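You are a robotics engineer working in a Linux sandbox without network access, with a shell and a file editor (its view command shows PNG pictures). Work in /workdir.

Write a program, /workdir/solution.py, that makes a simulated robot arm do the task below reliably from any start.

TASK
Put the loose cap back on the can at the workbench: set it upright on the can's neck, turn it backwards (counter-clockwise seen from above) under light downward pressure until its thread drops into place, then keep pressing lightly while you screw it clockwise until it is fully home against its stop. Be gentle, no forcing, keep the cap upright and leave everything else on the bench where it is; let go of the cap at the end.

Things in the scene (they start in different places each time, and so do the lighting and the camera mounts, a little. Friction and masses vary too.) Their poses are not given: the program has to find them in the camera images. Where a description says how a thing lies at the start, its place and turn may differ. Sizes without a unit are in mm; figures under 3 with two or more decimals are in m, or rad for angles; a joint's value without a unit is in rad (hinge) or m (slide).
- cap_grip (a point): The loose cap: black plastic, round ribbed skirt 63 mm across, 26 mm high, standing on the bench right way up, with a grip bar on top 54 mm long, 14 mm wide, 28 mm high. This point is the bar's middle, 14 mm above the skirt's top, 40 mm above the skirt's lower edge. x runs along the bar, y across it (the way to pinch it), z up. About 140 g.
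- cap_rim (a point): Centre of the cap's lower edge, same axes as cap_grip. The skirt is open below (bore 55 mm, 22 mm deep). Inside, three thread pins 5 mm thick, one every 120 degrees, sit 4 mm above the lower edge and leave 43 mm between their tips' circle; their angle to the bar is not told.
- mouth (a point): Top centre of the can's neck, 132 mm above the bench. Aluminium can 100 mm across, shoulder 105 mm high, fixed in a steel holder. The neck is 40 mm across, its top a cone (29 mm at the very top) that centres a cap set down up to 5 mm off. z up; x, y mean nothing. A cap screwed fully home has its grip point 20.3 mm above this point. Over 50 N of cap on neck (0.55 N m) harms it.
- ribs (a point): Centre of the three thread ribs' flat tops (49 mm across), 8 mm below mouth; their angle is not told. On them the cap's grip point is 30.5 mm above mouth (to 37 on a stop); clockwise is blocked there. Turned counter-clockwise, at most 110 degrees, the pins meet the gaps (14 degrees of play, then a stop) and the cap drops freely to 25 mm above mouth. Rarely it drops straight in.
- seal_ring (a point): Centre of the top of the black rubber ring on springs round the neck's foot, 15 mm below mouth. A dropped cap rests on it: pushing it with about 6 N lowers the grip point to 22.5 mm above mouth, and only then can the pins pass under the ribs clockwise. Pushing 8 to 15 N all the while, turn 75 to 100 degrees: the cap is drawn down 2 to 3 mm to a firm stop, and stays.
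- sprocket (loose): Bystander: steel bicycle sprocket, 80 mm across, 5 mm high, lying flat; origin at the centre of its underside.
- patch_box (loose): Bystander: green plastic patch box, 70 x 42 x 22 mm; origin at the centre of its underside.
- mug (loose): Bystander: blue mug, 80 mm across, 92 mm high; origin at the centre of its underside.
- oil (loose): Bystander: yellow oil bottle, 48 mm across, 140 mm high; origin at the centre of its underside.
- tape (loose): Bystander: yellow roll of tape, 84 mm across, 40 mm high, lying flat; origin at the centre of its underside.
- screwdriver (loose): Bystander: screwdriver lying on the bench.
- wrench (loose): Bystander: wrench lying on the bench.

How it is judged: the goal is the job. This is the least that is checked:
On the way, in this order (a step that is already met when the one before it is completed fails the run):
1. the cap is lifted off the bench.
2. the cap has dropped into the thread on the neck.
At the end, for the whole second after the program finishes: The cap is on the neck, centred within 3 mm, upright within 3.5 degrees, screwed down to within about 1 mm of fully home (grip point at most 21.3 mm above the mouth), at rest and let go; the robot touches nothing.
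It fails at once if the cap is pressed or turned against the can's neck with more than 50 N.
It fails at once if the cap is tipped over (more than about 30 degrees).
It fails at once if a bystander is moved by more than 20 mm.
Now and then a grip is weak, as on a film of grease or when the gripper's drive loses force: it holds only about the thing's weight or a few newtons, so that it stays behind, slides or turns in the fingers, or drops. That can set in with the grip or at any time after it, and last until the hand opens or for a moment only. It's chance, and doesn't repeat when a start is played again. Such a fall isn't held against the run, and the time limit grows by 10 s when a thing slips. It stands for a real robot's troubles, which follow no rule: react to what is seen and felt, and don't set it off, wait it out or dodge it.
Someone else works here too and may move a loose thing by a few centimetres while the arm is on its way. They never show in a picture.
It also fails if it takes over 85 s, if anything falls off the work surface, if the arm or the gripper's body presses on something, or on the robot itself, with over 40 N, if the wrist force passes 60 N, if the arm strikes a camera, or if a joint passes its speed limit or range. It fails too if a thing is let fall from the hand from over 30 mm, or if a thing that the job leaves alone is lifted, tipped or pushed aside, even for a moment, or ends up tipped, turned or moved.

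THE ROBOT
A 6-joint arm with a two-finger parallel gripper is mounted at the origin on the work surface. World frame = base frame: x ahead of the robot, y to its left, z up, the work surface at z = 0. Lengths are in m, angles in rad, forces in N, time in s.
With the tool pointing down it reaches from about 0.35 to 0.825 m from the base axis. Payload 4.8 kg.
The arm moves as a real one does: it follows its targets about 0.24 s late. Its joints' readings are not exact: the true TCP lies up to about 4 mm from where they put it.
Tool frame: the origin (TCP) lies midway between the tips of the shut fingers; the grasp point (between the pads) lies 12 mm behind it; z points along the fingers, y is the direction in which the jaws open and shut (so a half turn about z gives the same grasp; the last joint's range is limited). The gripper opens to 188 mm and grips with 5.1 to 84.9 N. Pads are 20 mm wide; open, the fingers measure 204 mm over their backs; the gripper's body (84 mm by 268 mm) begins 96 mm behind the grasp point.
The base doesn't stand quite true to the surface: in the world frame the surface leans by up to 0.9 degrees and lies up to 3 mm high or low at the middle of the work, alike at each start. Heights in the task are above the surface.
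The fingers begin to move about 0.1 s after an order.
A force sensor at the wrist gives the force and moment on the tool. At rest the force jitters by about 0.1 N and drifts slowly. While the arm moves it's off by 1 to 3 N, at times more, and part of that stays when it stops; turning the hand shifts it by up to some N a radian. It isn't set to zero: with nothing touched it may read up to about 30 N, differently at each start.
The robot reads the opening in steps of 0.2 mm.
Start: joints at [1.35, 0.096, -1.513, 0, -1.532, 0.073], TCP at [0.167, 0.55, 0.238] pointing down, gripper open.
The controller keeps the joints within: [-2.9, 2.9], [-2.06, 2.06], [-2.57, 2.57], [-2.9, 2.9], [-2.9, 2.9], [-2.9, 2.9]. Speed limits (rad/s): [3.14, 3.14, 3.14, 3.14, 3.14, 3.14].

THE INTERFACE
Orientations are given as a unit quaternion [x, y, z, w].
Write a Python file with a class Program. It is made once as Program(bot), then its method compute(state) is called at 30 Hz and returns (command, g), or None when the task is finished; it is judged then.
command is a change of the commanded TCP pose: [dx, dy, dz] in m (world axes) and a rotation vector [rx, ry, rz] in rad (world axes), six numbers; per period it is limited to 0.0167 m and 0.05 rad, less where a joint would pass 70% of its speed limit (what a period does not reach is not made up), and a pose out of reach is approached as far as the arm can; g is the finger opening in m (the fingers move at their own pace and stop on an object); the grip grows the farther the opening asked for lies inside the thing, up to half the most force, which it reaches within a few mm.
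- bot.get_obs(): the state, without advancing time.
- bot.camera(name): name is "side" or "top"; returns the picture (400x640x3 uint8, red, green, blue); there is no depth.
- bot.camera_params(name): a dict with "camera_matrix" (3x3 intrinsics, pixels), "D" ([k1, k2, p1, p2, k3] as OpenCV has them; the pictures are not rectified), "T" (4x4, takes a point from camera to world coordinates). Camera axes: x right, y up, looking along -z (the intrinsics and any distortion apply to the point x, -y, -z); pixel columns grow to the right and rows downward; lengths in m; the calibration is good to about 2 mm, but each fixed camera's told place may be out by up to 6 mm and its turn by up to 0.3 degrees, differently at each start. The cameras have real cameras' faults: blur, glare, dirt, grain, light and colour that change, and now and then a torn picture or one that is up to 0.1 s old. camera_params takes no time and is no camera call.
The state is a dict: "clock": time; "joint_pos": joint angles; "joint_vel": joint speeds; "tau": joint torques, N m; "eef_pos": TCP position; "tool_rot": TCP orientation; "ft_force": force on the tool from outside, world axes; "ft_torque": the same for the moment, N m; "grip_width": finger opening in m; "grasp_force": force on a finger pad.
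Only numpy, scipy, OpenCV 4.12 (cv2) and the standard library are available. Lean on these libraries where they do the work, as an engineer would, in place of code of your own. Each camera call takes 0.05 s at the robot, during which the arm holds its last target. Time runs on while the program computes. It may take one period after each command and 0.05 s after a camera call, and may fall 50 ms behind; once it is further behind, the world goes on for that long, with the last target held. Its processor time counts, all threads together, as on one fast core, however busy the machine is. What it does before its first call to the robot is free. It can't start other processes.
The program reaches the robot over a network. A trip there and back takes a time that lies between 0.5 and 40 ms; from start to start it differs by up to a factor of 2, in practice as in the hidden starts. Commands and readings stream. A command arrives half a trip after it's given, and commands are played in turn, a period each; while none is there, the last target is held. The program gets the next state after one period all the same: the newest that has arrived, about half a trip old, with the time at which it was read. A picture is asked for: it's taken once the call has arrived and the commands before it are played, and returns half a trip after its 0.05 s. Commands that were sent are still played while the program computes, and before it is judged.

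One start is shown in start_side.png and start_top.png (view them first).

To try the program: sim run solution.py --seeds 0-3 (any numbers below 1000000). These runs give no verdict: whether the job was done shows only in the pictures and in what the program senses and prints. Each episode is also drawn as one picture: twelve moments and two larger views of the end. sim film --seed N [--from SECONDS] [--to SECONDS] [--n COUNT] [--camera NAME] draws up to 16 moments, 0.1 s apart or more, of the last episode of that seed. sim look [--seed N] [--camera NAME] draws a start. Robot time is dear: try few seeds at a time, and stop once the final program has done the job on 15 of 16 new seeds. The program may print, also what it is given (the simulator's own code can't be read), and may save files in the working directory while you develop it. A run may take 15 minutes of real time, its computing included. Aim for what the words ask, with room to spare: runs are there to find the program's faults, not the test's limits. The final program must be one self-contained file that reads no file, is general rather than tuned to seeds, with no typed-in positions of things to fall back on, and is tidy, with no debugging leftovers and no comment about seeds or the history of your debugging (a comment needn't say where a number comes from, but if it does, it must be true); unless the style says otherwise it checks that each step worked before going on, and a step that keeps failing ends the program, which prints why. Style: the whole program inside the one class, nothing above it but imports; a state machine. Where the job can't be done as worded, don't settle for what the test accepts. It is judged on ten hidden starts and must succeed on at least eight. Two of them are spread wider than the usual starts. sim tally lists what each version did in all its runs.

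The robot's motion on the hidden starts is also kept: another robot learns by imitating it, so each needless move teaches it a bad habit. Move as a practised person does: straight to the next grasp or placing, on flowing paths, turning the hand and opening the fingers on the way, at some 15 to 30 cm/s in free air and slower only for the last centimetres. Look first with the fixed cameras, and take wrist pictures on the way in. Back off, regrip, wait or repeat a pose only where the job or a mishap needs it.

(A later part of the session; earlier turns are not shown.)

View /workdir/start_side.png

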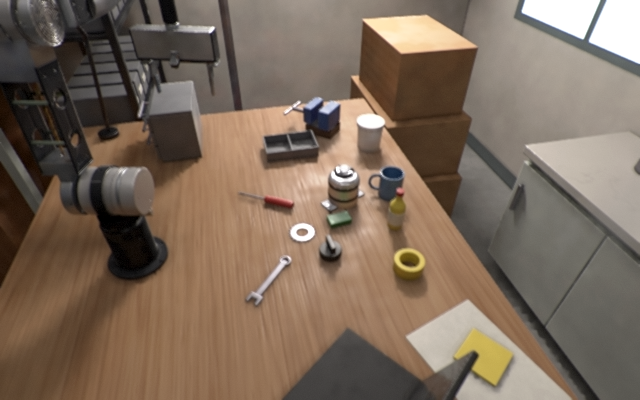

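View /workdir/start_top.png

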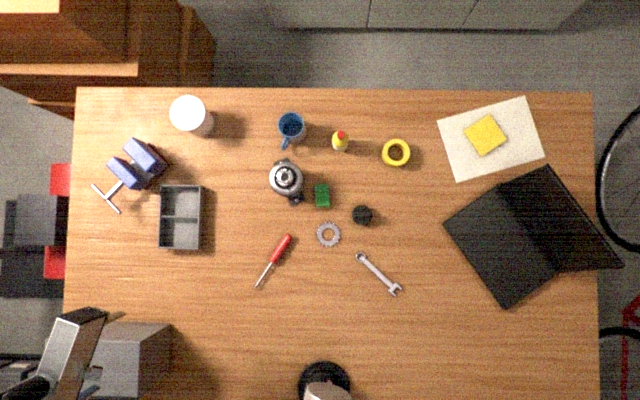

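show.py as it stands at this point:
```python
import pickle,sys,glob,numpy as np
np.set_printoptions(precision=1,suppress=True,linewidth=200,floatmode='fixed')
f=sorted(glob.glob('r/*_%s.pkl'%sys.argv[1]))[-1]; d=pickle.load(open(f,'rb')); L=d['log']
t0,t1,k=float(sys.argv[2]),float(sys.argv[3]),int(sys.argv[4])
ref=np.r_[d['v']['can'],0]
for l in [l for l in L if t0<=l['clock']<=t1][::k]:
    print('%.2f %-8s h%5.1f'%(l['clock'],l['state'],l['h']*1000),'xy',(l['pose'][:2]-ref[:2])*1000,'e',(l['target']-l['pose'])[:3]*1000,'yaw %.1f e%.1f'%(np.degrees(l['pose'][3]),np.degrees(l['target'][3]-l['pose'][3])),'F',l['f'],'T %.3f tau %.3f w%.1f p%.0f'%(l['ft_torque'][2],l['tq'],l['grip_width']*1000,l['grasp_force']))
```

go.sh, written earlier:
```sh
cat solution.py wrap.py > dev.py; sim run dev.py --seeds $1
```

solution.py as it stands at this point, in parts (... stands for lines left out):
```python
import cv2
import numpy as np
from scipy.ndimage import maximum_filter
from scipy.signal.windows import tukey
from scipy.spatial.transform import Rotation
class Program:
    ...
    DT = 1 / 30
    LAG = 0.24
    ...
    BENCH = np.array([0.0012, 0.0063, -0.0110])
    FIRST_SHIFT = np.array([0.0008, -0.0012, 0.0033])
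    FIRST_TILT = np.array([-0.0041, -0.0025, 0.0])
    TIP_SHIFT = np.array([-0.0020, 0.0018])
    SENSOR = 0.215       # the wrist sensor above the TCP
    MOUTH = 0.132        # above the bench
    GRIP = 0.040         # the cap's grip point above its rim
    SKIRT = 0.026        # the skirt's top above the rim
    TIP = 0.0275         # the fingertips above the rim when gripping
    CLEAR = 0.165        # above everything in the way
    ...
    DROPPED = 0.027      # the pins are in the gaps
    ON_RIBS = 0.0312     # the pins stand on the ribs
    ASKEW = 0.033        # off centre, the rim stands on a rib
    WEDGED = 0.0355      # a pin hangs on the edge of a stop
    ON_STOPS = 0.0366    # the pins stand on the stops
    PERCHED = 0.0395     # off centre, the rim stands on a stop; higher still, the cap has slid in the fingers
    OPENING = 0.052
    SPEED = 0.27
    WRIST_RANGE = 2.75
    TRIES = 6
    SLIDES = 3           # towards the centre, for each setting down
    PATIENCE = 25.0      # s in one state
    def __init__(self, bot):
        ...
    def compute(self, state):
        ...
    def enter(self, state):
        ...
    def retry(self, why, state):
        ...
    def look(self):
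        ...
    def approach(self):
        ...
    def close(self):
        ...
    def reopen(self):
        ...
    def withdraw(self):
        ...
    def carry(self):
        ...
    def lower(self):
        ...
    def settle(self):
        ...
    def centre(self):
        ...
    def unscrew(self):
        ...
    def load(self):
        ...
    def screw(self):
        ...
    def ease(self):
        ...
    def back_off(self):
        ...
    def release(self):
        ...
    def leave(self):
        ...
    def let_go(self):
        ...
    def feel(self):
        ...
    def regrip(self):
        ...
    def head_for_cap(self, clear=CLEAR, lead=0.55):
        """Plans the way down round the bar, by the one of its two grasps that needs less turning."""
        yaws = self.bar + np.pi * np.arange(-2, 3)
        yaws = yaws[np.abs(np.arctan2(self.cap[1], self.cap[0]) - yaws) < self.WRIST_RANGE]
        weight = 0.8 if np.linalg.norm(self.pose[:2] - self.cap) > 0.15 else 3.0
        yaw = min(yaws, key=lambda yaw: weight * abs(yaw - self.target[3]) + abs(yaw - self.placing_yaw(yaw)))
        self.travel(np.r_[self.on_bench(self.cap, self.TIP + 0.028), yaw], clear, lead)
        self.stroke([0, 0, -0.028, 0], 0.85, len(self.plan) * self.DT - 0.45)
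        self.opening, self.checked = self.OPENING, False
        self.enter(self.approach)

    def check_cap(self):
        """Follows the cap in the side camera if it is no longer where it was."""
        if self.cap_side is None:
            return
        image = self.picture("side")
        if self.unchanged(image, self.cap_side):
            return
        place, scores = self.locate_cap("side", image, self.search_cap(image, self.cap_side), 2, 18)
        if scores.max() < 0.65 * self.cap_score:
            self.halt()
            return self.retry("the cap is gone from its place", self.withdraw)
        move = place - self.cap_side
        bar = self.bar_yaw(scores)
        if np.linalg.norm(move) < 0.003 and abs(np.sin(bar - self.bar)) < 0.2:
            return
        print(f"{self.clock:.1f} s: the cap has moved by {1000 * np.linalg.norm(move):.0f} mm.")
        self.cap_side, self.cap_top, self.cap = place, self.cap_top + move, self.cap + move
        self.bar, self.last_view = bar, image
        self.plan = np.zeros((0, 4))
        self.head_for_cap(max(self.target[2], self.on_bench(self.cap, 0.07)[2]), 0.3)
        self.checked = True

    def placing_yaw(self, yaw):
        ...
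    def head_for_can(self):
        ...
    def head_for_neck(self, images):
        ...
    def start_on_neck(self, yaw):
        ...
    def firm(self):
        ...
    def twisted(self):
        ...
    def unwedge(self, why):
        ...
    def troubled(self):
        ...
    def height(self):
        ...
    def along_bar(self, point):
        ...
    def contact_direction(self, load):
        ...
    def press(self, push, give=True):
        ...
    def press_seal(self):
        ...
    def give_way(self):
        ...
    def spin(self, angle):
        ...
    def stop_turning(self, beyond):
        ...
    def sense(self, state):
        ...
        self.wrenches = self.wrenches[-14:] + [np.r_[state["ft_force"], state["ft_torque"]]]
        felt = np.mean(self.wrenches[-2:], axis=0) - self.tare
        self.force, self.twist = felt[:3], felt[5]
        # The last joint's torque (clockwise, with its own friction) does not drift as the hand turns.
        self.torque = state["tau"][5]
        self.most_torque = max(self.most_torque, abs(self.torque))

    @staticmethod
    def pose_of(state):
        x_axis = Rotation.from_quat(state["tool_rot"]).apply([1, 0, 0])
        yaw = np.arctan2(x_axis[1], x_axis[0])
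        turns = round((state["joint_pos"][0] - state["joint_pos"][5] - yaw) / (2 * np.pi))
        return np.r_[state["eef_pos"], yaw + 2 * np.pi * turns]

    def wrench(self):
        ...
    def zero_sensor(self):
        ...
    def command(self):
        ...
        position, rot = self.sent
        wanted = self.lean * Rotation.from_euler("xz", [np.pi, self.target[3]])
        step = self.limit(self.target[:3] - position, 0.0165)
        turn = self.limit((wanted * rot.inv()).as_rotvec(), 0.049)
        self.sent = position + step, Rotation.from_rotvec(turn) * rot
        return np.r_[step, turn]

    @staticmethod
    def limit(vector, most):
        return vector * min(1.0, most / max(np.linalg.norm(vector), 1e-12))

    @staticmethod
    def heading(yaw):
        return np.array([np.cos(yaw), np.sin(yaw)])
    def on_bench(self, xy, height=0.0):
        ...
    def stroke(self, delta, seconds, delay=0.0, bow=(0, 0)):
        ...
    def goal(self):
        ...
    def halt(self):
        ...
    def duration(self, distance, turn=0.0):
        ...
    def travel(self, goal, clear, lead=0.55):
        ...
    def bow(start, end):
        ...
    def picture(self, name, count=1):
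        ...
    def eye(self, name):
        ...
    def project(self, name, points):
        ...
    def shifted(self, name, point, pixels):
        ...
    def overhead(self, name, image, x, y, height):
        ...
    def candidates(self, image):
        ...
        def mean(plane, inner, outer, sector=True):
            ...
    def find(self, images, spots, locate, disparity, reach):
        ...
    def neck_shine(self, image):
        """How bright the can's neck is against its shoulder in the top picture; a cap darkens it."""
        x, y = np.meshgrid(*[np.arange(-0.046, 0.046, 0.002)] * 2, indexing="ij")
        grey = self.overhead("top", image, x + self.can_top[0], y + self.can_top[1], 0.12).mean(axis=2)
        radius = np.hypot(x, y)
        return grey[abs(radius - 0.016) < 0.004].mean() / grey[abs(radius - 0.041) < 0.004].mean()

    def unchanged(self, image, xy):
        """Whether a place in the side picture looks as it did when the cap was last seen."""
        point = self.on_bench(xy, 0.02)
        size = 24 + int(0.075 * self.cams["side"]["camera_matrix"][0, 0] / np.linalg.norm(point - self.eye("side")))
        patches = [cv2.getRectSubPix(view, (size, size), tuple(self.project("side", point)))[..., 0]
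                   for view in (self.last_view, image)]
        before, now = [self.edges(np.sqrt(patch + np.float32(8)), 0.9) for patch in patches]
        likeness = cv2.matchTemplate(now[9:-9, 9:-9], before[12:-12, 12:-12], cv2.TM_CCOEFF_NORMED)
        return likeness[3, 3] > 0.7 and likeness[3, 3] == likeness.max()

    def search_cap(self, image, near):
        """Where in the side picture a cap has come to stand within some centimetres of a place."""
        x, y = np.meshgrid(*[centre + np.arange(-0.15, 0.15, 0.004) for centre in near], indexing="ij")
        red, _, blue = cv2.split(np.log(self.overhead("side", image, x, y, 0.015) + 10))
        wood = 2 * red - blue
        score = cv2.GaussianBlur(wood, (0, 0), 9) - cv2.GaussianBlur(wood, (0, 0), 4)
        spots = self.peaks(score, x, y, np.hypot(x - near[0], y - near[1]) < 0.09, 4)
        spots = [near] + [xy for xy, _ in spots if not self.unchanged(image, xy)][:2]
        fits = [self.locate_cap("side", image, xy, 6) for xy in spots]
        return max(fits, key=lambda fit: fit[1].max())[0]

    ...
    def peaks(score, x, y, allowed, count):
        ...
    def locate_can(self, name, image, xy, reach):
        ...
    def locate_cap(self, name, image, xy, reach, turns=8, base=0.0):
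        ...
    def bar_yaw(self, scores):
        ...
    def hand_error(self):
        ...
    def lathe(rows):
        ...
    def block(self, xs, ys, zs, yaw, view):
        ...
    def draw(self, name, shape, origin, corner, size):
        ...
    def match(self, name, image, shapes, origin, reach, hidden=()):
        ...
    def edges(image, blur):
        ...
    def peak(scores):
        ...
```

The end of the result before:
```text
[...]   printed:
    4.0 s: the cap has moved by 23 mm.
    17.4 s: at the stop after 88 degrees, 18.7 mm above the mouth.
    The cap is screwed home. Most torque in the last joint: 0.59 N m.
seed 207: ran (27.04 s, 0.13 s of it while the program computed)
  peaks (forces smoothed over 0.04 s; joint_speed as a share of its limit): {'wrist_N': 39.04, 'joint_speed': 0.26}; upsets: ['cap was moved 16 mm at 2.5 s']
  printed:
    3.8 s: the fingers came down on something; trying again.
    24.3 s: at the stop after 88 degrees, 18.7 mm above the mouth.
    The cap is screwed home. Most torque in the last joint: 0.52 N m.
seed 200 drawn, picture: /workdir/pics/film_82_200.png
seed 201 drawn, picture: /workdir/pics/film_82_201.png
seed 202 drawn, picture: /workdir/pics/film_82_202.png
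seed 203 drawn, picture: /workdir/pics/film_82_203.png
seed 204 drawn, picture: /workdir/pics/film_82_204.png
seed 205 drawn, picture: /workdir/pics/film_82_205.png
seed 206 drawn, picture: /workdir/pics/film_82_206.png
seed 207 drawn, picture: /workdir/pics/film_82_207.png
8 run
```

```bash
cd /workdir && sim film --seed 207 --from 2.4 --to 4.6 --n 12 --camera side; sh go.sh 207
```

```text
picture: /workdir/pics/part_3_207.png
seed 207: ran (26.67 s, 0.33 s of it while the program computed)
  peaks (forces smoothed over 0.04 s; joint_speed as a share of its limit): {'wrist_N': 39.04, 'joint_speed': 0.27}; upsets: ['cap was moved 16 mm at 2.5 s']
  printed:
    3.9 s: the fingers came down on something; trying again.
    hand close [-10.    1.6] 0.7 yaw 85
    hand carry [-7.9  2. ] 0.69 yaw 18
    24.0 s: at the stop after 86 degrees, 18.7 mm above the mouth.
    The cap is screwed home. Most torque in the last joint: 0.48 N m.
    tau -0.30..0.48  Fscrew 7.6..13.5 Fz -0.1..13.5 Flat 5.1 minpinch 42
    tau before screw -0.30..0.23
    1323 look@0.0(h0.0 y73) approach@0.6(h0.0 y73) withdraw@3.9(h0.0 y84) look@7.6(h0.0 y74) approach@8.2(h0.0 y73) close@11.9(h0.0 y85) carry@12.3(h-93.5 y85) lower@14.6(h60.5 y18) settle@16.5(h30.2 y17) unscrew@16.7(h30.1 y17) settle@18.6(h29.0 y70) load@19.3(h26.5 y73) screw@20.1(h21.2 y73) release@24.0(h18.7 y-13) leave@24.6(h19.9 y-13) a=0.8
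seed 207 drawn, picture: /workdir/pics/film_83_207.png
1 run
```

View /workdir/pics/part_3_207.png

```bash
cd /workdir && python3 show.py 1323 2.8 4.6 1; cat > v207.py <<'E'
import pickle,glob,numpy as np,cv2
from solution import Program
d=pickle.load(open(sorted(glob.glob('r/*_1323.pkl'))[-1],'rb'))
class B:
    def camera_params(s,n): return d['p'][n]
P=Program(B())
print(d['v']['cap'],d['v']['cap_top'],d['v']['can_top'],d['v']['disparity'],d['v']['cap_score'])
ims={}
out=[]
for st,name,obs,pose,im,h in d['pics']:
    if st=='look':
        ims[name]=im
        if name=='side':
            caps,cans=P.candidates(ims['top'])
            for xy,c in caps[:2]:
                top,ts=P.locate_cap('top',ims['top'],xy,4)
                print('top',top,ts.max(),c)
                for r in (3,6):
                    side,ss=P.locate_cap('side',im,top+d['v']['disparity'],r); print('  side',r,side,ss.max(), P.locate_cap('side',im,side,2,18)[1].max())
            u,v=P.project('side',P.on_bench(d['v']['cap'],0.02)).astype(int)
            out.append(cv2.resize(im[v-50:v+50,u-70:u+70],None,fx=5,fy=5,interpolation=cv2.INTER_CUBIC))
cv2.imwrite('pics/v207.png',np.hstack(out)[...,::-1])
E
OMP_NUM_THREADS=1 python3 v207.py
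```

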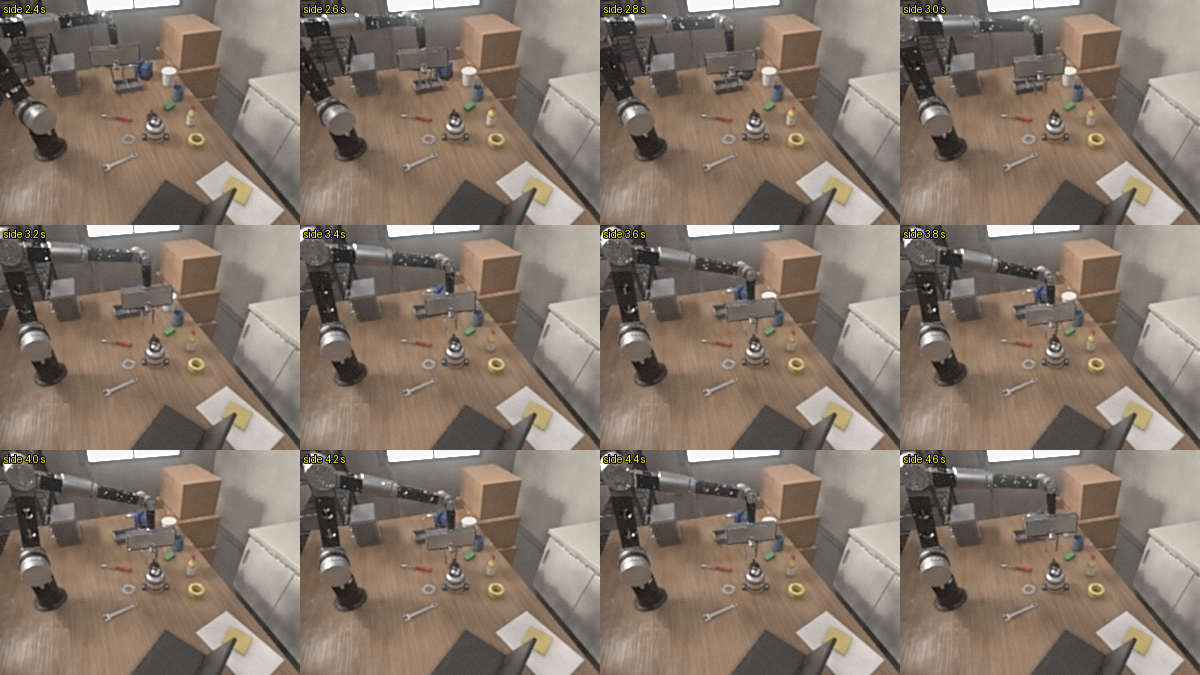

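```text
2.80 approach h  0.0 xy [-71.2 260.4] e [ 50.2 -57.0  -9.5] yaw 81.9 e0.6 F [ 0.7 -0.9  1.0] T 0.128 tau -0.152 w51.9 p0
2.83 approach h  0.0 xy [-65.4 253.7] e [ 50.2 -57.1 -10.0] yaw 82.1 e0.6 F [0.1 0.3 0.5] T 0.115 tau -0.159 w51.9 p0
2.87 approach h  0.0 xy [-59.6 247.0] e [ 50.2 -57.1 -11.2] yaw 82.2 e0.6 F [ 0.2  0.9 -1.0] T 0.127 tau -0.146 w51.9 p0
2.90 approach h  0.0 xy [-53.7 240.4] e [ 50.1 -57.1 -13.0] yaw 82.4 e0.6 F [ 0.3  0.8 -1.2] T 0.129 tau -0.148 w51.9 p0
2.93 approach h  0.0 xy [-47.9 233.7] e [ 49.7 -56.8 -15.6] yaw 82.5 e0.6 F [-0.5  1.2 -0.7] T 0.119 tau -0.147 w51.9 p0
2.97 approach h  0.0 xy [-42.1 227.0] e [ 48.9 -55.8 -18.9] yaw 82.7 e0.6 F [-0.9  0.5 -0.3] T 0.125 tau -0.147 w51.9 p0
3.00 approach h  0.0 xy [-36.2 220.4] e [ 47.3 -54.1 -22.8] yaw 82.8 e0.6 F [-0.2  0.2  0.6] T 0.116 tau -0.151 w51.9 p0
3.03 approach h  0.0 xy [-30.4 213.7] e [ 44.9 -51.5 -27.1] yaw 83.0 e0.5 F [0.1 0.1 0.6] T 0.127 tau -0.152 w51.9 p0
3.07 approach h  0.0 xy [-24.6 207.1] e [ 41.7 -47.9 -31.4] yaw 83.1 e0.4 F [ 0.6 -0.4  0.3] T 0.114 tau -0.149 w51.9 p0
3.10 approach h  0.0 xy [-18.8 200.5] e [ 37.8 -43.4 -35.5] yaw 83.2 e0.4 F [ 0.6 -0.9 -0.3] T 0.106 tau -0.148 w51.9 p0
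3.13 approach h  0.0 xy [-13.2 193.9] e [ 33.2 -38.0 -39.1] yaw 83.3 e0.3 F [ 0.3 -0.3 -0.4] T 0.122 tau -0.145 w51.9 p0
3.17 approach h  0.0 xy [ -7.7 187.3] e [ 28.1 -32.0 -42.1] yaw 83.3 e0.3 F [ 0.8  0.1 -0.1] T 0.102 tau -0.142 w51.9 p0
3.20 approach h  0.0 xy [ -2.5 180.6] e [ 23.1 -25.4 -44.4] yaw 83.3 e0.3 F [1.0 0.3 0.1] T 0.125 tau -0.138 w51.9 p0
3.23 approach h  0.0 xy [  1.8 173.7] e [ 18.8 -18.6 -46.3] yaw 83.2 e0.4 F [ 0.9 -1.4 -0.1] T 0.097 tau -0.151 w51.9 p0
3.27 approach h  0.0 xy [  5.5 168.7] e [ 15.2 -13.5 -47.9] yaw 83.3 e0.3 F [ 0.4 -3.5 -0.2] T 0.117 tau -0.131 w51.9 p0
3.30 approach h  0.0 xy [  8.1 166.8] e [ 12.5 -11.7 -49.1] yaw 83.4 e0.3 F [-0.6 -0.6 -0.3] T 0.115 tau -0.154 w51.9 p0
3.33 approach h  0.0 xy [ 10.9 164.3] e [  9.7  -9.1 -50.6] yaw 83.4 e0.2 F [-1.7  2.6 -1.1] T 0.118 tau -0.141 w51.9 p0
3.37 approach h  0.0 xy [ 14.0 161.6] e [  6.6  -6.4 -52.9] yaw 83.5 e0.1 F [-1.9  0.8 -0.8] T 0.116 tau -0.140 w51.9 p0
3.40 approach h  0.0 xy [ 17.2 160.1] e [  3.4  -4.9 -54.9] yaw 83.5 e0.1 F [ 0.1 -1.3  1.1] T 0.124 tau -0.138 w51.9 p0
3.43 approach h  0.0 xy [ 19.0 159.0] e [  1.6  -3.8 -55.8] yaw 83.6 e0.0 F [ 1.2 -1.6  1.3] T 0.116 tau -0.133 w51.9 p0
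3.47 approach h  0.0 xy [ 20.0 157.8] e [  0.6  -2.6 -55.6] yaw 83.6 e-0.0 F [ 0.7 -0.5  0.5] T 0.115 tau -0.136 w51.9 p0
3.50 approach h  0.0 xy [ 20.8 156.9] e [ -0.2  -1.7 -54.5] yaw 83.7 e-0.0 F [ 0.6 -0.8 -0.6] T 0.122 tau -0.141 w51.9 p0
3.53 approach h  0.0 xy [ 21.5 156.3] e [ -0.9  -1.1 -52.5] yaw 83.7 e-0.1 F [-0.1 -0.2 -1.2] T 0.114 tau -0.141 w51.9 p0
3.57 approach h  0.0 xy [ 21.9 155.7] e [ -1.3  -0.6 -49.7] yaw 83.7 e-0.1 F [-0.7 -0.1 -1.0] T 0.120 tau -0.136 w51.9 p0
3.60 approach h  0.0 xy [ 22.3 155.3] e [ -1.7  -0.1 -46.3] yaw 83.7 e-0.1 F [-0.8  0.7 -0.7] T 0.109 tau -0.143 w51.9 p0
3.63 approach h  0.0 xy [ 22.5 155.0] e [ -1.9   0.2 -42.4] yaw 83.7 e-0.1 F [-0.4  1.5 -0.5] T 0.115 tau -0.133 w51.9 p0
3.67 approach h  0.0 xy [ 22.7 154.8] e [ -2.1   0.4 -38.4] yaw 83.8 e-0.1 F [-0.4  1.3 -0.4] T 0.117 tau -0.146 w51.9 p0
3.70 approach h  0.0 xy [ 22.8 154.6] e [ -2.2   0.6 -34.7] yaw 83.8 e-0.1 F [-0.7  0.0 -0.2] T 0.113 tau -0.140 w51.9 p0
3.73 approach h  0.0 xy [ 22.8 154.5] e [ -2.2   0.7 -31.3] yaw 83.7 e-0.1 F [-0.7 -0.3 -0.2] T 0.111 tau -0.145 w51.9 p0
3.77 approach h  0.0 xy [ 22.7 154.4] e [ -2.1   0.8 -28.2] yaw 83.7 e-0.1 F [-0.5 -0.4 -0.4] T 0.118 tau -0.131 w51.9 p0
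3.80 approach h  0.0 xy [ 22.5 154.4] e [ -1.8   0.8 -25.4] yaw 83.8 e-0.1 F [ 0.0 -0.3 -0.2] T 0.114 tau -0.119 w51.9 p0
3.83 approach h  0.0 xy [ 22.2 154.3] e [ -1.6   0.9 -22.8] yaw 83.8 e-0.1 F [ 0.0  0.3 -0.1] T 0.114 tau -0.100 w51.9 p0
3.87 approach h  0.0 xy [ 22.2 154.3] e [0.0 0.0 0.0] yaw 83.8 e0.0 F [-0.8  1.4  8.3] T 0.111 tau -0.077 w51.9 p7
3.90 withdraw h  0.0 xy [ 22.4 154.2] e [-0.1  0.1  0.5] yaw 83.9 e-0.1 F [-4.3  1.6 24.9] T 0.110 tau -0.087 w51.9 p16
3.93 withdraw h  0.0 xy [ 22.5 154.1] e [-0.3  0.2  1.4] yaw 84.0 e-0.2 F [-9.4  1.4 36.8] T 0.097 tau -0.114 w51.9 p20
3.97 withdraw h  0.0 xy [ 22.5 154.2] e [-0.3  0.1  3.0] yaw 84.1 e-0.3 F [-11.3  -0.0  40.9] T 0.076 tau -0.161 w51.9 p20
4.00 withdraw h  0.0 xy [ 22.6 154.4] e [-0.4 -0.1  5.5] yaw 83.9 e-0.1 F [-10.2  -2.1  39.7] T 0.082 tau -0.139 w51.9 p19
4.03 withdraw h  0.0 xy [ 22.7 154.4] e [-0.4 -0.1  9.2] yaw 83.9 e-0.1 F [-9.8 -0.9 37.9] T -0.005 tau -0.263 w51.9 p18
4.07 withdraw h  0.0 xy [ 22.7 154.3] e [-0.4 -0.0 14.1] yaw 83.9 e-0.1 F [-9.8  0.7 35.8] T 0.048 tau -0.191 w51.9 p17
4.10 withdraw h  0.0 xy [ 22.6 154.3] e [-0.3 -0.0 20.1] yaw 83.9 e-0.2 F [-7.8  0.7 31.1] T 0.057 tau -0.185 w51.9 p14
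4.13 withdraw h  0.0 xy [ 22.5 154.3] e [-0.3 -0.0 27.0] yaw 84.0 e-0.2 F [-4.5  0.7 23.8] T 0.106 tau -0.150 w51.9 p10
4.17 withdraw h  0.0 xy [ 22.4 154.4] e [-0.2 -0.1 34.7] yaw 83.9 e-0.2 F [-1.6  0.4 16.1] T 0.082 tau -0.182 w51.9 p6
4.20 withdraw h  0.0 xy [ 22.4 154.6] e [-0.1 -0.3 42.8] yaw 83.8 e-0.0 F [-0.1 -0.7  8.5] T 0.063 tau -0.195 w51.9 p2
4.23 withdraw h  0.0 xy [ 21.6 154.8] e [ 0.7 -0.5 50.9] yaw 83.6 e0.2 F [0.7 1.0 1.4] T 0.083 tau -0.172 w51.9 p0
4.27 withdraw h  0.0 xy [ 19.7 153.4] e [ 2.6  0.9 57.4] yaw 83.6 e0.2 F [ 0.1  2.4 -2.1] T 0.104 tau -0.142 w51.9 p0
4.30 withdraw h  0.0 xy [ 17.9 152.1] e [ 4.4  2.2 61.8] yaw 83.5 e0.2 F [-0.1 -0.9 -1.8] T 0.129 tau -0.137 w51.9 p0
4.33 withdraw h  0.0 xy [ 16.3 152.3] e [ 5.9  2.0 64.8] yaw 83.6 e0.2 F [-1.6 -1.6  0.4] T 0.127 tau -0.131 w51.9 p0
4.37 withdraw h  0.0 xy [ 17.1 152.8] e [ 5.2  1.5 66.9] yaw 83.6 e0.1 F [-1.8  0.6  1.1] T 0.108 tau -0.148 w51.9 p0
4.40 withdraw h  0.0 xy [ 18.2 153.1] e [ 4.1  1.2 68.6] yaw 83.6 e0.1 F [-0.0  1.8  0.3] T 0.112 tau -0.138 w51.9 p0
4.43 withdraw h  0.0 xy [ 19.4 153.2] e [ 2.8  1.1 70.0] yaw 83.6 e0.1 F [0.3 1.7 0.0] T 0.097 tau -0.144 w51.9 p0
4.47 withdraw h  0.0 xy [ 20.6 153.3] e [ 1.7  1.0 71.2] yaw 83.6 e0.1 F [ 0.5  0.7 -0.3] T 0.118 tau -0.150 w51.9 p0
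4.50 withdraw h  0.0 xy [ 21.7 153.3] e [ 0.6  1.0 72.2] yaw 83.6 e0.2 F [0.7 0.3 0.1] T 0.115 tau -0.141 w51.9 p0
4.53 withdraw h  0.0 xy [ 22.0 153.2] e [ 0.3  1.1 72.8] yaw 83.6 e0.2 F [0.1 0.6 0.3] T 0.123 tau -0.144 w51.9 p0
4.57 withdraw h  0.0 xy [ 22.0 153.3] e [ 0.3  1.0 73.4] yaw 83.6 e0.2 F [-1.2  0.5  0.5] T 0.112 tau -0.143 w51.9 p0
4.60 withdraw h  0.0 xy [ 22.1 153.3] e [ 0.2  0.9 73.7] yaw 83.6 e0.2 F [-0.9  0.6  0.5] T 0.115 tau -0.151 w51.9 p0
[0.59665469 0.07367046] [0.59665469 0.07367046] [ 0.55086845 -0.08200927] [ 0.00106938 -0.00111074] 0.0
top [0.58044158 0.07100773] 0.75577164 1.1663499
  side 3 [0.58175884 0.06588748] 0.31885952 0.3328373
  side 6 [0.58175884 0.06588748] 0.31885952 0.3328373
top [0.72543108 0.13307026] 0.3073114 0.5848198
  side 3 [0.71152375 0.11913686] 0.42604762 0.48062244
  side 6 [0.7083558  0.11511449] 0.47692665 0.49192402
top [0.59675861 0.07387678] 0.72818613 1.2198272
  side 3 [0.59897729 0.07383404] 0.3168081 0.32667455
  side 6 [0.59897729 0.07383404] 0.3168081 0.32667455
top [0.72497918 0.13274365] 0.32577115 0.5901785
  side 3 [0.71031136 0.11906125] 0.39184108 0.42654994
  side 6 [0.70977702 0.11840184] 0.39184108 0.41869608
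```

```bash
cd /workdir && sim film --seed 207 --from 2.4 --to 3.9 --n 16 --camera top; python3 - <<'E'
import pickle,glob,numpy as np
d=pickle.load(open(sorted(glob.glob('/workdir/r/*_1323.pkl'))[-1],'rb'))
for n in d['p']: print(n,d['p'][n]['T'][:3,3])
for f in sorted(glob.glob('/workdir/r/*.pkl'))[-40:]:
    d=pickle.load(open(f,'rb')); v=d['v']
    print(f[-9:],v['cap'].round(3),v['can'].round(3),round(float(v.get('cap_score',0)),2))
E
```

```text
picture: /workdir/pics/part_4_207.png
top [ 5.08454856e-01 -8.17028120e-04  1.25687950e+00]
side [ 0.29580194 -0.83790404  0.8627403 ]
_8517.pkl [ 0.526 -0.108] [0.424 0.218] 0.69
18847.pkl [ 0.654 -0.114] [0.64  0.084] 0.69
_5355.pkl [ 0.569 -0.322] [0.649 0.272] 0.71
_4504.pkl [0.548 0.324] [ 0.542 -0.249] 0.62
_8432.pkl [0.581 0.1  ] [ 0.624 -0.096] 0.79
6_292.pkl [ 0.572 -0.248] [0.523 0.263] 0.72
12606.pkl [0.468 0.322] [ 0.498 -0.189] 0.69
_6446.pkl [0.56  0.254] [ 0.619 -0.27 ] 0.71
1_292.pkl [ 0.572 -0.249] [0.526 0.266] 0.72
_8432.pkl [0.581 0.1  ] [ 0.626 -0.098] 0.79
10406.pkl [0.612 0.216] [ 0.637 -0.2  ] 0.77
_6446.pkl [0.56  0.254] [ 0.621 -0.273] 0.71
_3931.pkl [0.528 0.152] [ 0.535 -0.218] 0.78
_3777.pkl [ 0.524 -0.116] [0.644 0.247] 0.72
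_9192.pkl [0.524 0.039] [ 0.609 -0.242] 0.77
21198.pkl [ 0.521 -0.188] [0.573 0.233] 0.71
21198.pkl [ 0.53  -0.188] [0.573 0.234] 0.71
_3883.pkl [0.433 0.033] [ 0.571 -0.119] 0.68
_3232.pkl [ 0.513 -0.247] [0.632 0.275] 0.69
_1598.pkl [0.474 0.097] [ 0.625 -0.292] 0.73
_3883.pkl [0.433 0.033] [ 0.57  -0.119] 0.68
_3232.pkl [ 0.513 -0.247] [0.632 0.275] 0.69
_3232.pkl [ 0.513 -0.247] [0.632 0.275] 0.69
_3883.pkl [0.433 0.033] [ 0.57  -0.119] 0.68
11971.pkl [0.493 0.189] [ 0.56 -0.07] 0.75
_3883.pkl [0.433 0.033] [ 0.57  -0.119] 0.68
20534.pkl [ 0.543 -0.218] [0.495 0.21 ] 0.73
_9991.pkl [ 0.578 -0.304] [0.568 0.23 ] 0.71
_9602.pkl [0.527 0.253] [ 0.443 -0.271] 0.76
_2669.pkl [0.542 0.117] [ 0.537 -0.211] 0.71
_2669.pkl [0.542 0.117] [ 0.537 -0.211] 0.71
_2812.pkl [0.591 0.275] [ 0.527 -0.148] 0.68
_2981.pkl [ 0.476 -0.115] [0.447 0.123] 0.46
10487.pkl [ 0.583 -0.241] [0.587 0.262] 0.72
_4153.pkl [0.485 0.146] [ 0.508 -0.145] 0.79
_7442.pkl [ 0.437 -0.242] [0.587 0.135] 0.74
_2981.pkl [ 0.476 -0.115] [0.447 0.124] 0.46
20534.pkl [ 0.543 -0.218] [0.495 0.209] 0.73
_7442.pkl [ 0.437 -0.242] [0.587 0.134] 0.74
_1323.pkl [0.597 0.074] [ 0.56  -0.084] 0.0
```

View /workdir/pics/part_4_207.png

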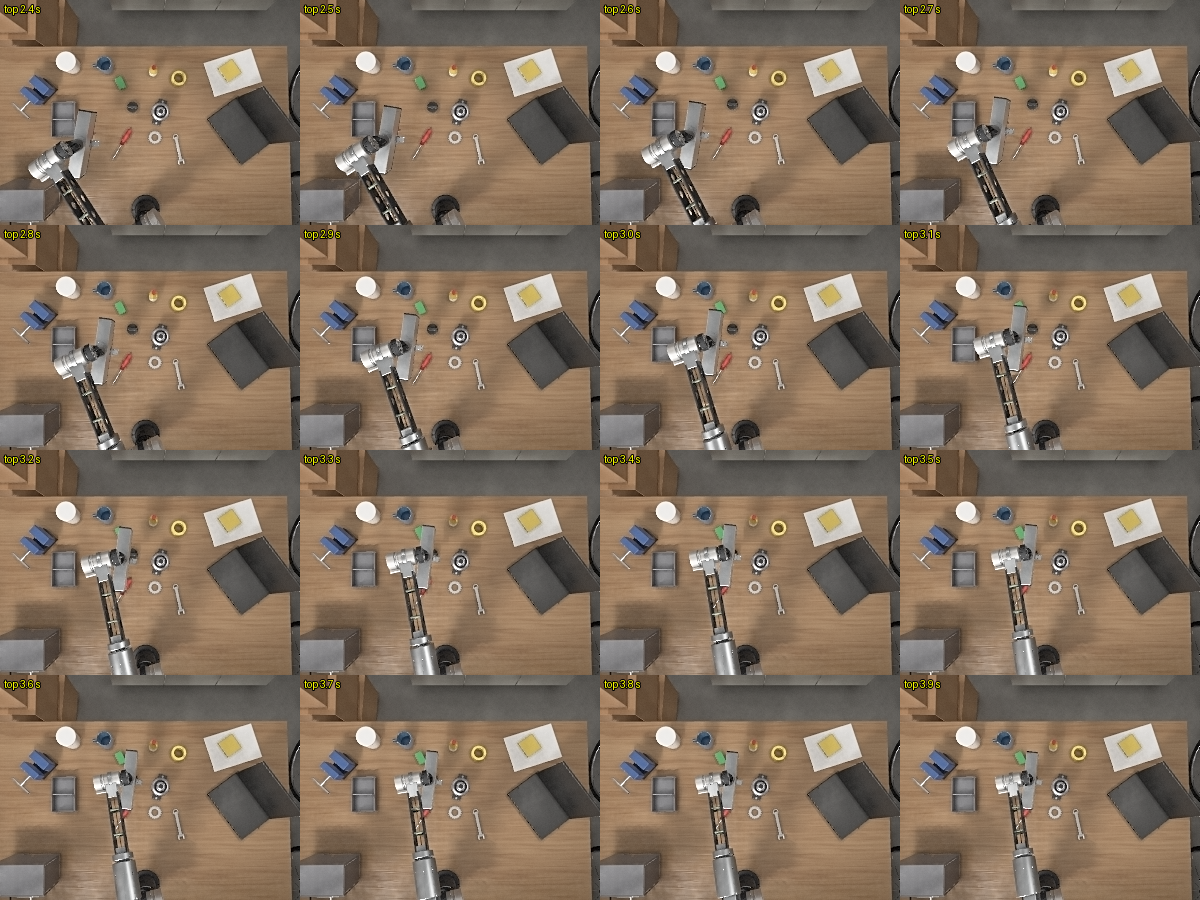

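```bash
cd /workdir && python3 - <<'E'
import pickle,glob,numpy as np
for i,t in ((3883,2.5),(10487,3.5),(4153,2.3),(7442,3.6),(1323,2.5)):
    d=pickle.load(open(sorted(glob.glob('/workdir/r/*_%d.pkl'%i))[-1],'rb')); c=d['v']['cap']
    for l in d['log']:
        if abs(l['clock']-t)<0.018: print(i,'xy %.3f z %.3f'%(np.linalg.norm(l['pose'][:2]-c),l['pose'][2]))
E
sed -n 92,135p solution.py; grep -n "cap_side\|last_view\|cap_score\|checked" solution.py
```

```text
3883 xy 0.187 z 0.188
10487 xy 0.193 z 0.183
4153 xy 0.144 z 0.190
7442 xy 0.134 z 0.176
1323 xy 0.229 z 0.191
            print(f"{self.clock:.1f} s: {why}; trying again.")
        self.enter(state)

    # ---------------------------------------------------------------- states

    def look(self):
        """Finds the can and the cap in both cameras and sets off for the cap."""
        images = {name: self.picture(name, 3) for name in self.cams}
        caps, cans = self.candidates(images["top"])
        if self.can_top is None:
            can = self.find(images, cans, self.locate_can, 0.0, 7)
            if can is None:
                return self.retry("the can is not to be seen", self.look)
            self.can_top = self.locate_can("top", images["top"], can["top"], 2)[0]
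            self.can = self.can_top.copy()
            self.disparity = can.get("side", self.can_top) - self.can_top
            self.bare_shine = self.neck_shine(images["top"])
        elif self.neck_shine(images["top"]) < 0.6 * self.bare_shine:
            return self.head_for_neck(images)
        cap = self.find(images, caps, self.locate_cap, self.disparity, 3)
        if cap is None:
            return self.retry("the cap is not to be seen", self.look)
        fits = {name: self.locate_cap(name, images[name], cap[name], 2, 18) for name in cap}
        self.cap_top = fits["top"][0]
        self.cap_side, self.cap_score = None, 0.0
        self.cap = self.cap_top.copy()
        if "side" in fits:
            self.cap_side, self.cap_score = fits["side"][0], fits["side"][1].max()
            self.cap += 0.4 * (self.cap_side - self.cap_top)
        self.last_view = images["side"]
        self.bar = self.bar_yaw(sum(scores for _, scores in fits.values()))
        self.head_for_cap()

    def approach(self):
        """Comes down round the bar, checking on the way that the cap is still there."""
        above = self.pose[2] - self.on_bench(self.cap)[2]
        if not self.checked and above < 0.128 and np.linalg.norm(self.pose[:2] - self.cap) < 0.05:
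            self.checked = True
            self.check_cap()
        elif self.ticks > 8 and above > self.TIP + 0.004 and self.force[2] > (7 if above < 0.07 else 14):
            self.halt()
            self.retry("the fingers came down on something", self.withdraw)
        elif above > 0.07:
            self.zero_sensor()
116:        self.cap_side, self.cap_score = None, 0.0
119:            self.cap_side, self.cap_score = fits["side"][0], fits["side"][1].max()
120:            self.cap += 0.4 * (self.cap_side - self.cap_top)
121:        self.last_view = images["side"]
128:        if not self.checked and above < 0.128 and np.linalg.norm(self.pose[:2] - self.cap) < 0.05:
129:            self.checked = True
405:        self.opening, self.checked = self.OPENING, False
410:        if self.cap_side is None:
413:        if self.unchanged(image, self.cap_side):
415:        place, scores = self.locate_cap("side", image, self.search_cap(image, self.cap_side), 2, 18)
416:        if scores.max() < 0.65 * self.cap_score:
419:        move = place - self.cap_side
424:        self.cap_side, self.cap_top, self.cap = place, self.cap_top + move, self.cap + move
425:        self.bar, self.last_view = bar, image
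428:        self.checked = True
730:                   for view in (self.last_view, image)]
```

```bash
cd /workdir && python3 - <<'E'
s=open('solution.py').read()
def rep(a,b):
    global s
    assert s.count(a)==1,(s.count(a),a)
    s=s.replace(a,b)
a=s.index("        self.cap_side, self.cap_score = None, 0.0"); b=s.index("        self.bar = self.bar_yaw(sum(")
s=s[:a]+'''        # The side camera keeps the cap in sight the longest, unless something stands in front of it.
        self.watcher = "side" if "side" in fits else "top"
        self.cap_seen, self.cap_score = fits[self.watcher][0], fits[self.watcher][1].max()
        self.cap = self.cap_top + 0.4 * (self.cap_seen - self.cap_top)
        self.last_view = images[self.watcher]
'''+s[b:]
rep("""        if not self.checked and above < 0.128 and np.linalg.norm(self.pose[:2] - self.cap) < 0.05:
""","""        away = np.linalg.norm(self.pose[:2] - self.cap)
        if not self.checked and (away < 0.11 if self.watcher == "top" else away < 0.05 and above < 0.128):
""")
rep("""        self.travel(np.r_[self.on_bench(self.cap, self.TIP + 0.028), yaw], clear, lead)
        self.stroke([0, 0, -0.028, 0], 0.85, len(self.plan) * self.DT - 0.45)
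""","""        # A cap that is out of sight at the end is approached more gently.
        last, seconds = (0.028, 0.85) if self.watcher == "side" else (0.042, 1.7)
        self.travel(np.r_[self.on_bench(self.cap, self.TIP + last), yaw], clear, lead)
        self.stroke([0, 0, -last, 0], seconds, len(self.plan) * self.DT - 0.45)
""")
a=s.index('        """Follows the cap in the side camera'); b=s.index("        bar = self.bar_yaw(scores)")
s=s[:a]+'''        """Follows the cap if it is no longer where it was."""
        image = self.picture(self.watcher)
        if self.unchanged(image, self.cap_seen):
            return
        place, scores = self.locate_cap(self.watcher, image, self.search_cap(image, self.cap_seen), 2, 18)
        if self.watcher == "top" and scores.max() < 0.8 * self.cap_score:
            return    # the hand hides it
        if scores.max() < 0.65 * self.cap_score:
            self.halt()
            return self.retry("the cap is gone from its place", self.withdraw)
        move = place - self.cap_seen
'''+s[b:]
rep("self.cap_side, self.cap_top, self.cap = place,","self.cap_seen, self.cap_top, self.cap = place,")
a=s.index("    def unchanged("); b=s.index("    @staticmethod\n    def peaks")
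t=s[a:b].replace('"side"','self.watcher').replace("the side picture","the watching camera's picture")
t=t.replace('''        size = 24 + int(0.075 * self.cams[self.watcher]["camera_matrix"][0, 0] / np.linalg.norm(point - self.eye(self.watcher)))
''','''        focal = self.cams[self.watcher]["camera_matrix"][0, 0]
        size = 24 + int(0.075 * focal / np.linalg.norm(point - self.eye(self.watcher)))
''')
s=s[:a]+t+s[b:]
print(t)
open('solution.py','w').write(s)
E
sed -i 's/cap_side/cap_seen/' wrap.py; grep -n cap_side solution.py; awk 'length>120' solution.py
cat solution.py wrap.py > dev2.py; cat >> dev2.py <<'E'
_Q=Program
class Program(_Q):
    def find(s,images,spots,locate,*a):
        r=super().find(images,spots,locate,*a)
        if r and locate==s.locate_cap: r.pop('side',None)
        return r
    def search_cap(s,im,near):
        r=super().search_cap(im,near); print('search',((r-near)*1000).round(),'%.2f of %.2f'%(s.locate_cap(s.watcher,im,r,2,18)[1].max(),s.cap_score)); return r
    def close(s):
        if s.ticks>8: s.state=None
        else: super().close()
    def carry(s): s.state=None
E
sh go.sh 207; sim run dev2.py --seeds 103,110,117,118,206
```

```text
    def unchanged(self, image, xy):
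        """Whether a place in the watching camera's picture looks as it did when the cap was last seen."""
        point = self.on_bench(xy, 0.02)
        focal = self.cams[self.watcher]["camera_matrix"][0, 0]
        size = 24 + int(0.075 * focal / np.linalg.norm(point - self.eye(self.watcher)))
        patches = [cv2.getRectSubPix(view, (size, size), tuple(self.project(self.watcher, point)))[..., 0]
                   for view in (self.last_view, image)]
        before, now = [self.edges(np.sqrt(patch + np.float32(8)), 0.9) for patch in patches]
        likeness = cv2.matchTemplate(now[9:-9, 9:-9], before[12:-12, 12:-12], cv2.TM_CCOEFF_NORMED)
        return likeness[3, 3] > 0.7 and likeness[3, 3] == likeness.max()

    def search_cap(self, image, near):
        """Where in the watching camera's picture a cap has come to stand within some centimetres of a place."""
        x, y = np.meshgrid(*[centre + np.arange(-0.15, 0.15, 0.004) for centre in near], indexing="ij")
        red, _, blue = cv2.split(np.log(self.overhead(self.watcher, image, x, y, 0.015) + 10))
        wood = 2 * red - blue
        score = cv2.GaussianBlur(wood, (0, 0), 9) - cv2.GaussianBlur(wood, (0, 0), 4)
        spots = self.peaks(score, x, y, np.hypot(x - near[0], y - near[1]) < 0.09, 4)
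        spots = [near] + [xy for xy, _ in spots if not self.unchanged(image, xy)][:2]
        fits = [self.locate_cap(self.watcher, image, xy, 6) for xy in spots]
        return max(fits, key=lambda fit: fit[1].max())[0]


seed 207: ran (19.9 s, 0.1 s of it while the program computed)
  peaks (forces smoothed over 0.04 s; joint_speed as a share of its limit): {'wrist_N': 9.96, 'joint_speed': 0.26}; upsets: ['cap was moved 16 mm at 2.4 s']
  printed:
    check 2.9 False -0.10 0.55; 2.9 s: the cap has moved by 16 mm.
    hand close [-9.7  1.5] 0.73 yaw 83
    hand carry [-7.1  1.4] 0.66 yaw 18
    17.2 s: at the stop after 88 degrees, 19.1 mm above the mouth.
    The cap is screwed home. Most torque in the last joint: 0.44 N m.
    tau -0.29..0.44  Fscrew 8.0..10.5 Fz 0.0..11.3 Flat 4.1 minpinch 42
    tau before screw -0.29..0.28
    1323 look@0.0(h0.0 y73) approach@0.5(h0.0 y73) close@5.3(h0.0 y83) carry@5.7(h-93.5 y83) lower@7.8(h64.8 y18) settle@9.8(h31.5 y17) unscrew@10.0(h30.2 y17) settle@11.8(h29.0 y71) load@12.3(h26.6 y74) screw@13.0(h21.0 y74) release@17.2(h19.1 y-14) leave@17.8(h19.8 y-14) a=-0.1
seed 207 drawn, picture: /workdir/pics/film_84_207.png
1 run
seed 103: ran (6.72 s, 0.13 s of it while the program computed)
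  peaks (forces smoothed over 0.04 s; joint_speed as a share of its limit): {'wrist_N': 7.21, 'joint_speed': 0.21}; upsets: ['cap was moved 18 mm at 2.4 s']
  printed:
    check 2.6 False 0.08 0.57; search [  0. -19.] 0.73 of 0.74
    2.6 s: the cap has moved by 18 mm.
    hand close [-2.8 12.7] 0.81 yaw -57
    3883 look@0.0(h0.0 y73) approach@0.5(h0.0 y73) close@5.1(h0.0 y-57) a=0.0
seed 110: ran (5.97 s, 0.11 s of it while the program computed)
  peaks (forces smoothed over 0.04 s; joint_speed as a share of its limit): {'wrist_N': 5.6, 'joint_speed': 0.17}
  printed:
    check 2.3 True 0.88 0.88; hand close [-14.8   1.6] 0.82 yaw 22
    11971 look@0.0(h0.0 y73) approach@0.5(h0.0 y73) close@4.3(h0.0 y22) a=0.0
seed 117: ran (17.4 s, 0.28 s of it while the program computed)
  peaks (forces smoothed over 0.04 s; joint_speed as a share of its limit): {'wrist_N': 15.28, 'joint_speed': 0.21}; upsets: ['cap was moved 29 mm at 3.5 s']
  printed:
    check 3.9 False 0.07 0.22; search [-60.   1.] 0.38 of 0.80
    5.2 s: the fingers came down on something; trying again.
    check 13.7 False 0.38 0.48; search [-63.  11.] 0.35 of 0.77
    hand close [-5.7  6.2] 0.65 yaw -45
    10487 look@0.0(h0.0 y73) approach@0.5(h0.0 y73) withdraw@5.2(h0.0 y-43) look@10.0(h0.0 y72) approach@10.4(h0.0 y73) close@15.8(h0.0 y-45) a=0.0
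seed 118: ran (6.45 s, 0.12 s of it while the program computed)
  peaks (forces smoothed over 0.04 s; joint_speed as a share of its limit): {'wrist_N': 5.95, 'joint_speed': 0.18}; upsets: ['cap was moved 15 mm at 2.3 s']
  printed:
    check 2.5 False -0.08 0.66; search [-14.   6.] 0.70 of 0.69
    2.5 s: the cap has moved by 15 mm.
    hand close [-3.2  5.3] 0.76 yaw 64
    4153 look@0.0(h0.0 y73) approach@0.5(h0.0 y73) close@4.8(h0.0 y64) a=0.0
seed 206: ran (7.23 s, 0.07 s of it while the program computed)
  peaks (forces smoothed over 0.04 s; joint_speed as a share of its limit): {'wrist_N': 5.46, 'joint_speed': 0.2}; upsets: ['cap was moved 22 mm at 3.6 s']
  printed:
    check 3.5 False 0.23 0.35; search [-16.  57.] 0.56 of 0.83
    hand close [-2.7  4.6] 0.86 yaw 2
    21303 look@0.0(h0.0 y73) approach@0.4(h0.0 y73) close@5.6(h0.0 y2) a=0.0
seed 103 drawn, picture: /workdir/pics/film_89_103.png
seed 110 drawn, picture: /workdir/pics/film_89_110.png
seed 117 drawn, picture: /workdir/pics/film_89_117.png
seed 118 drawn, picture: /workdir/pics/film_89_118.png
seed 206 drawn, picture: /workdir/pics/film_89_206.png
5 run
```

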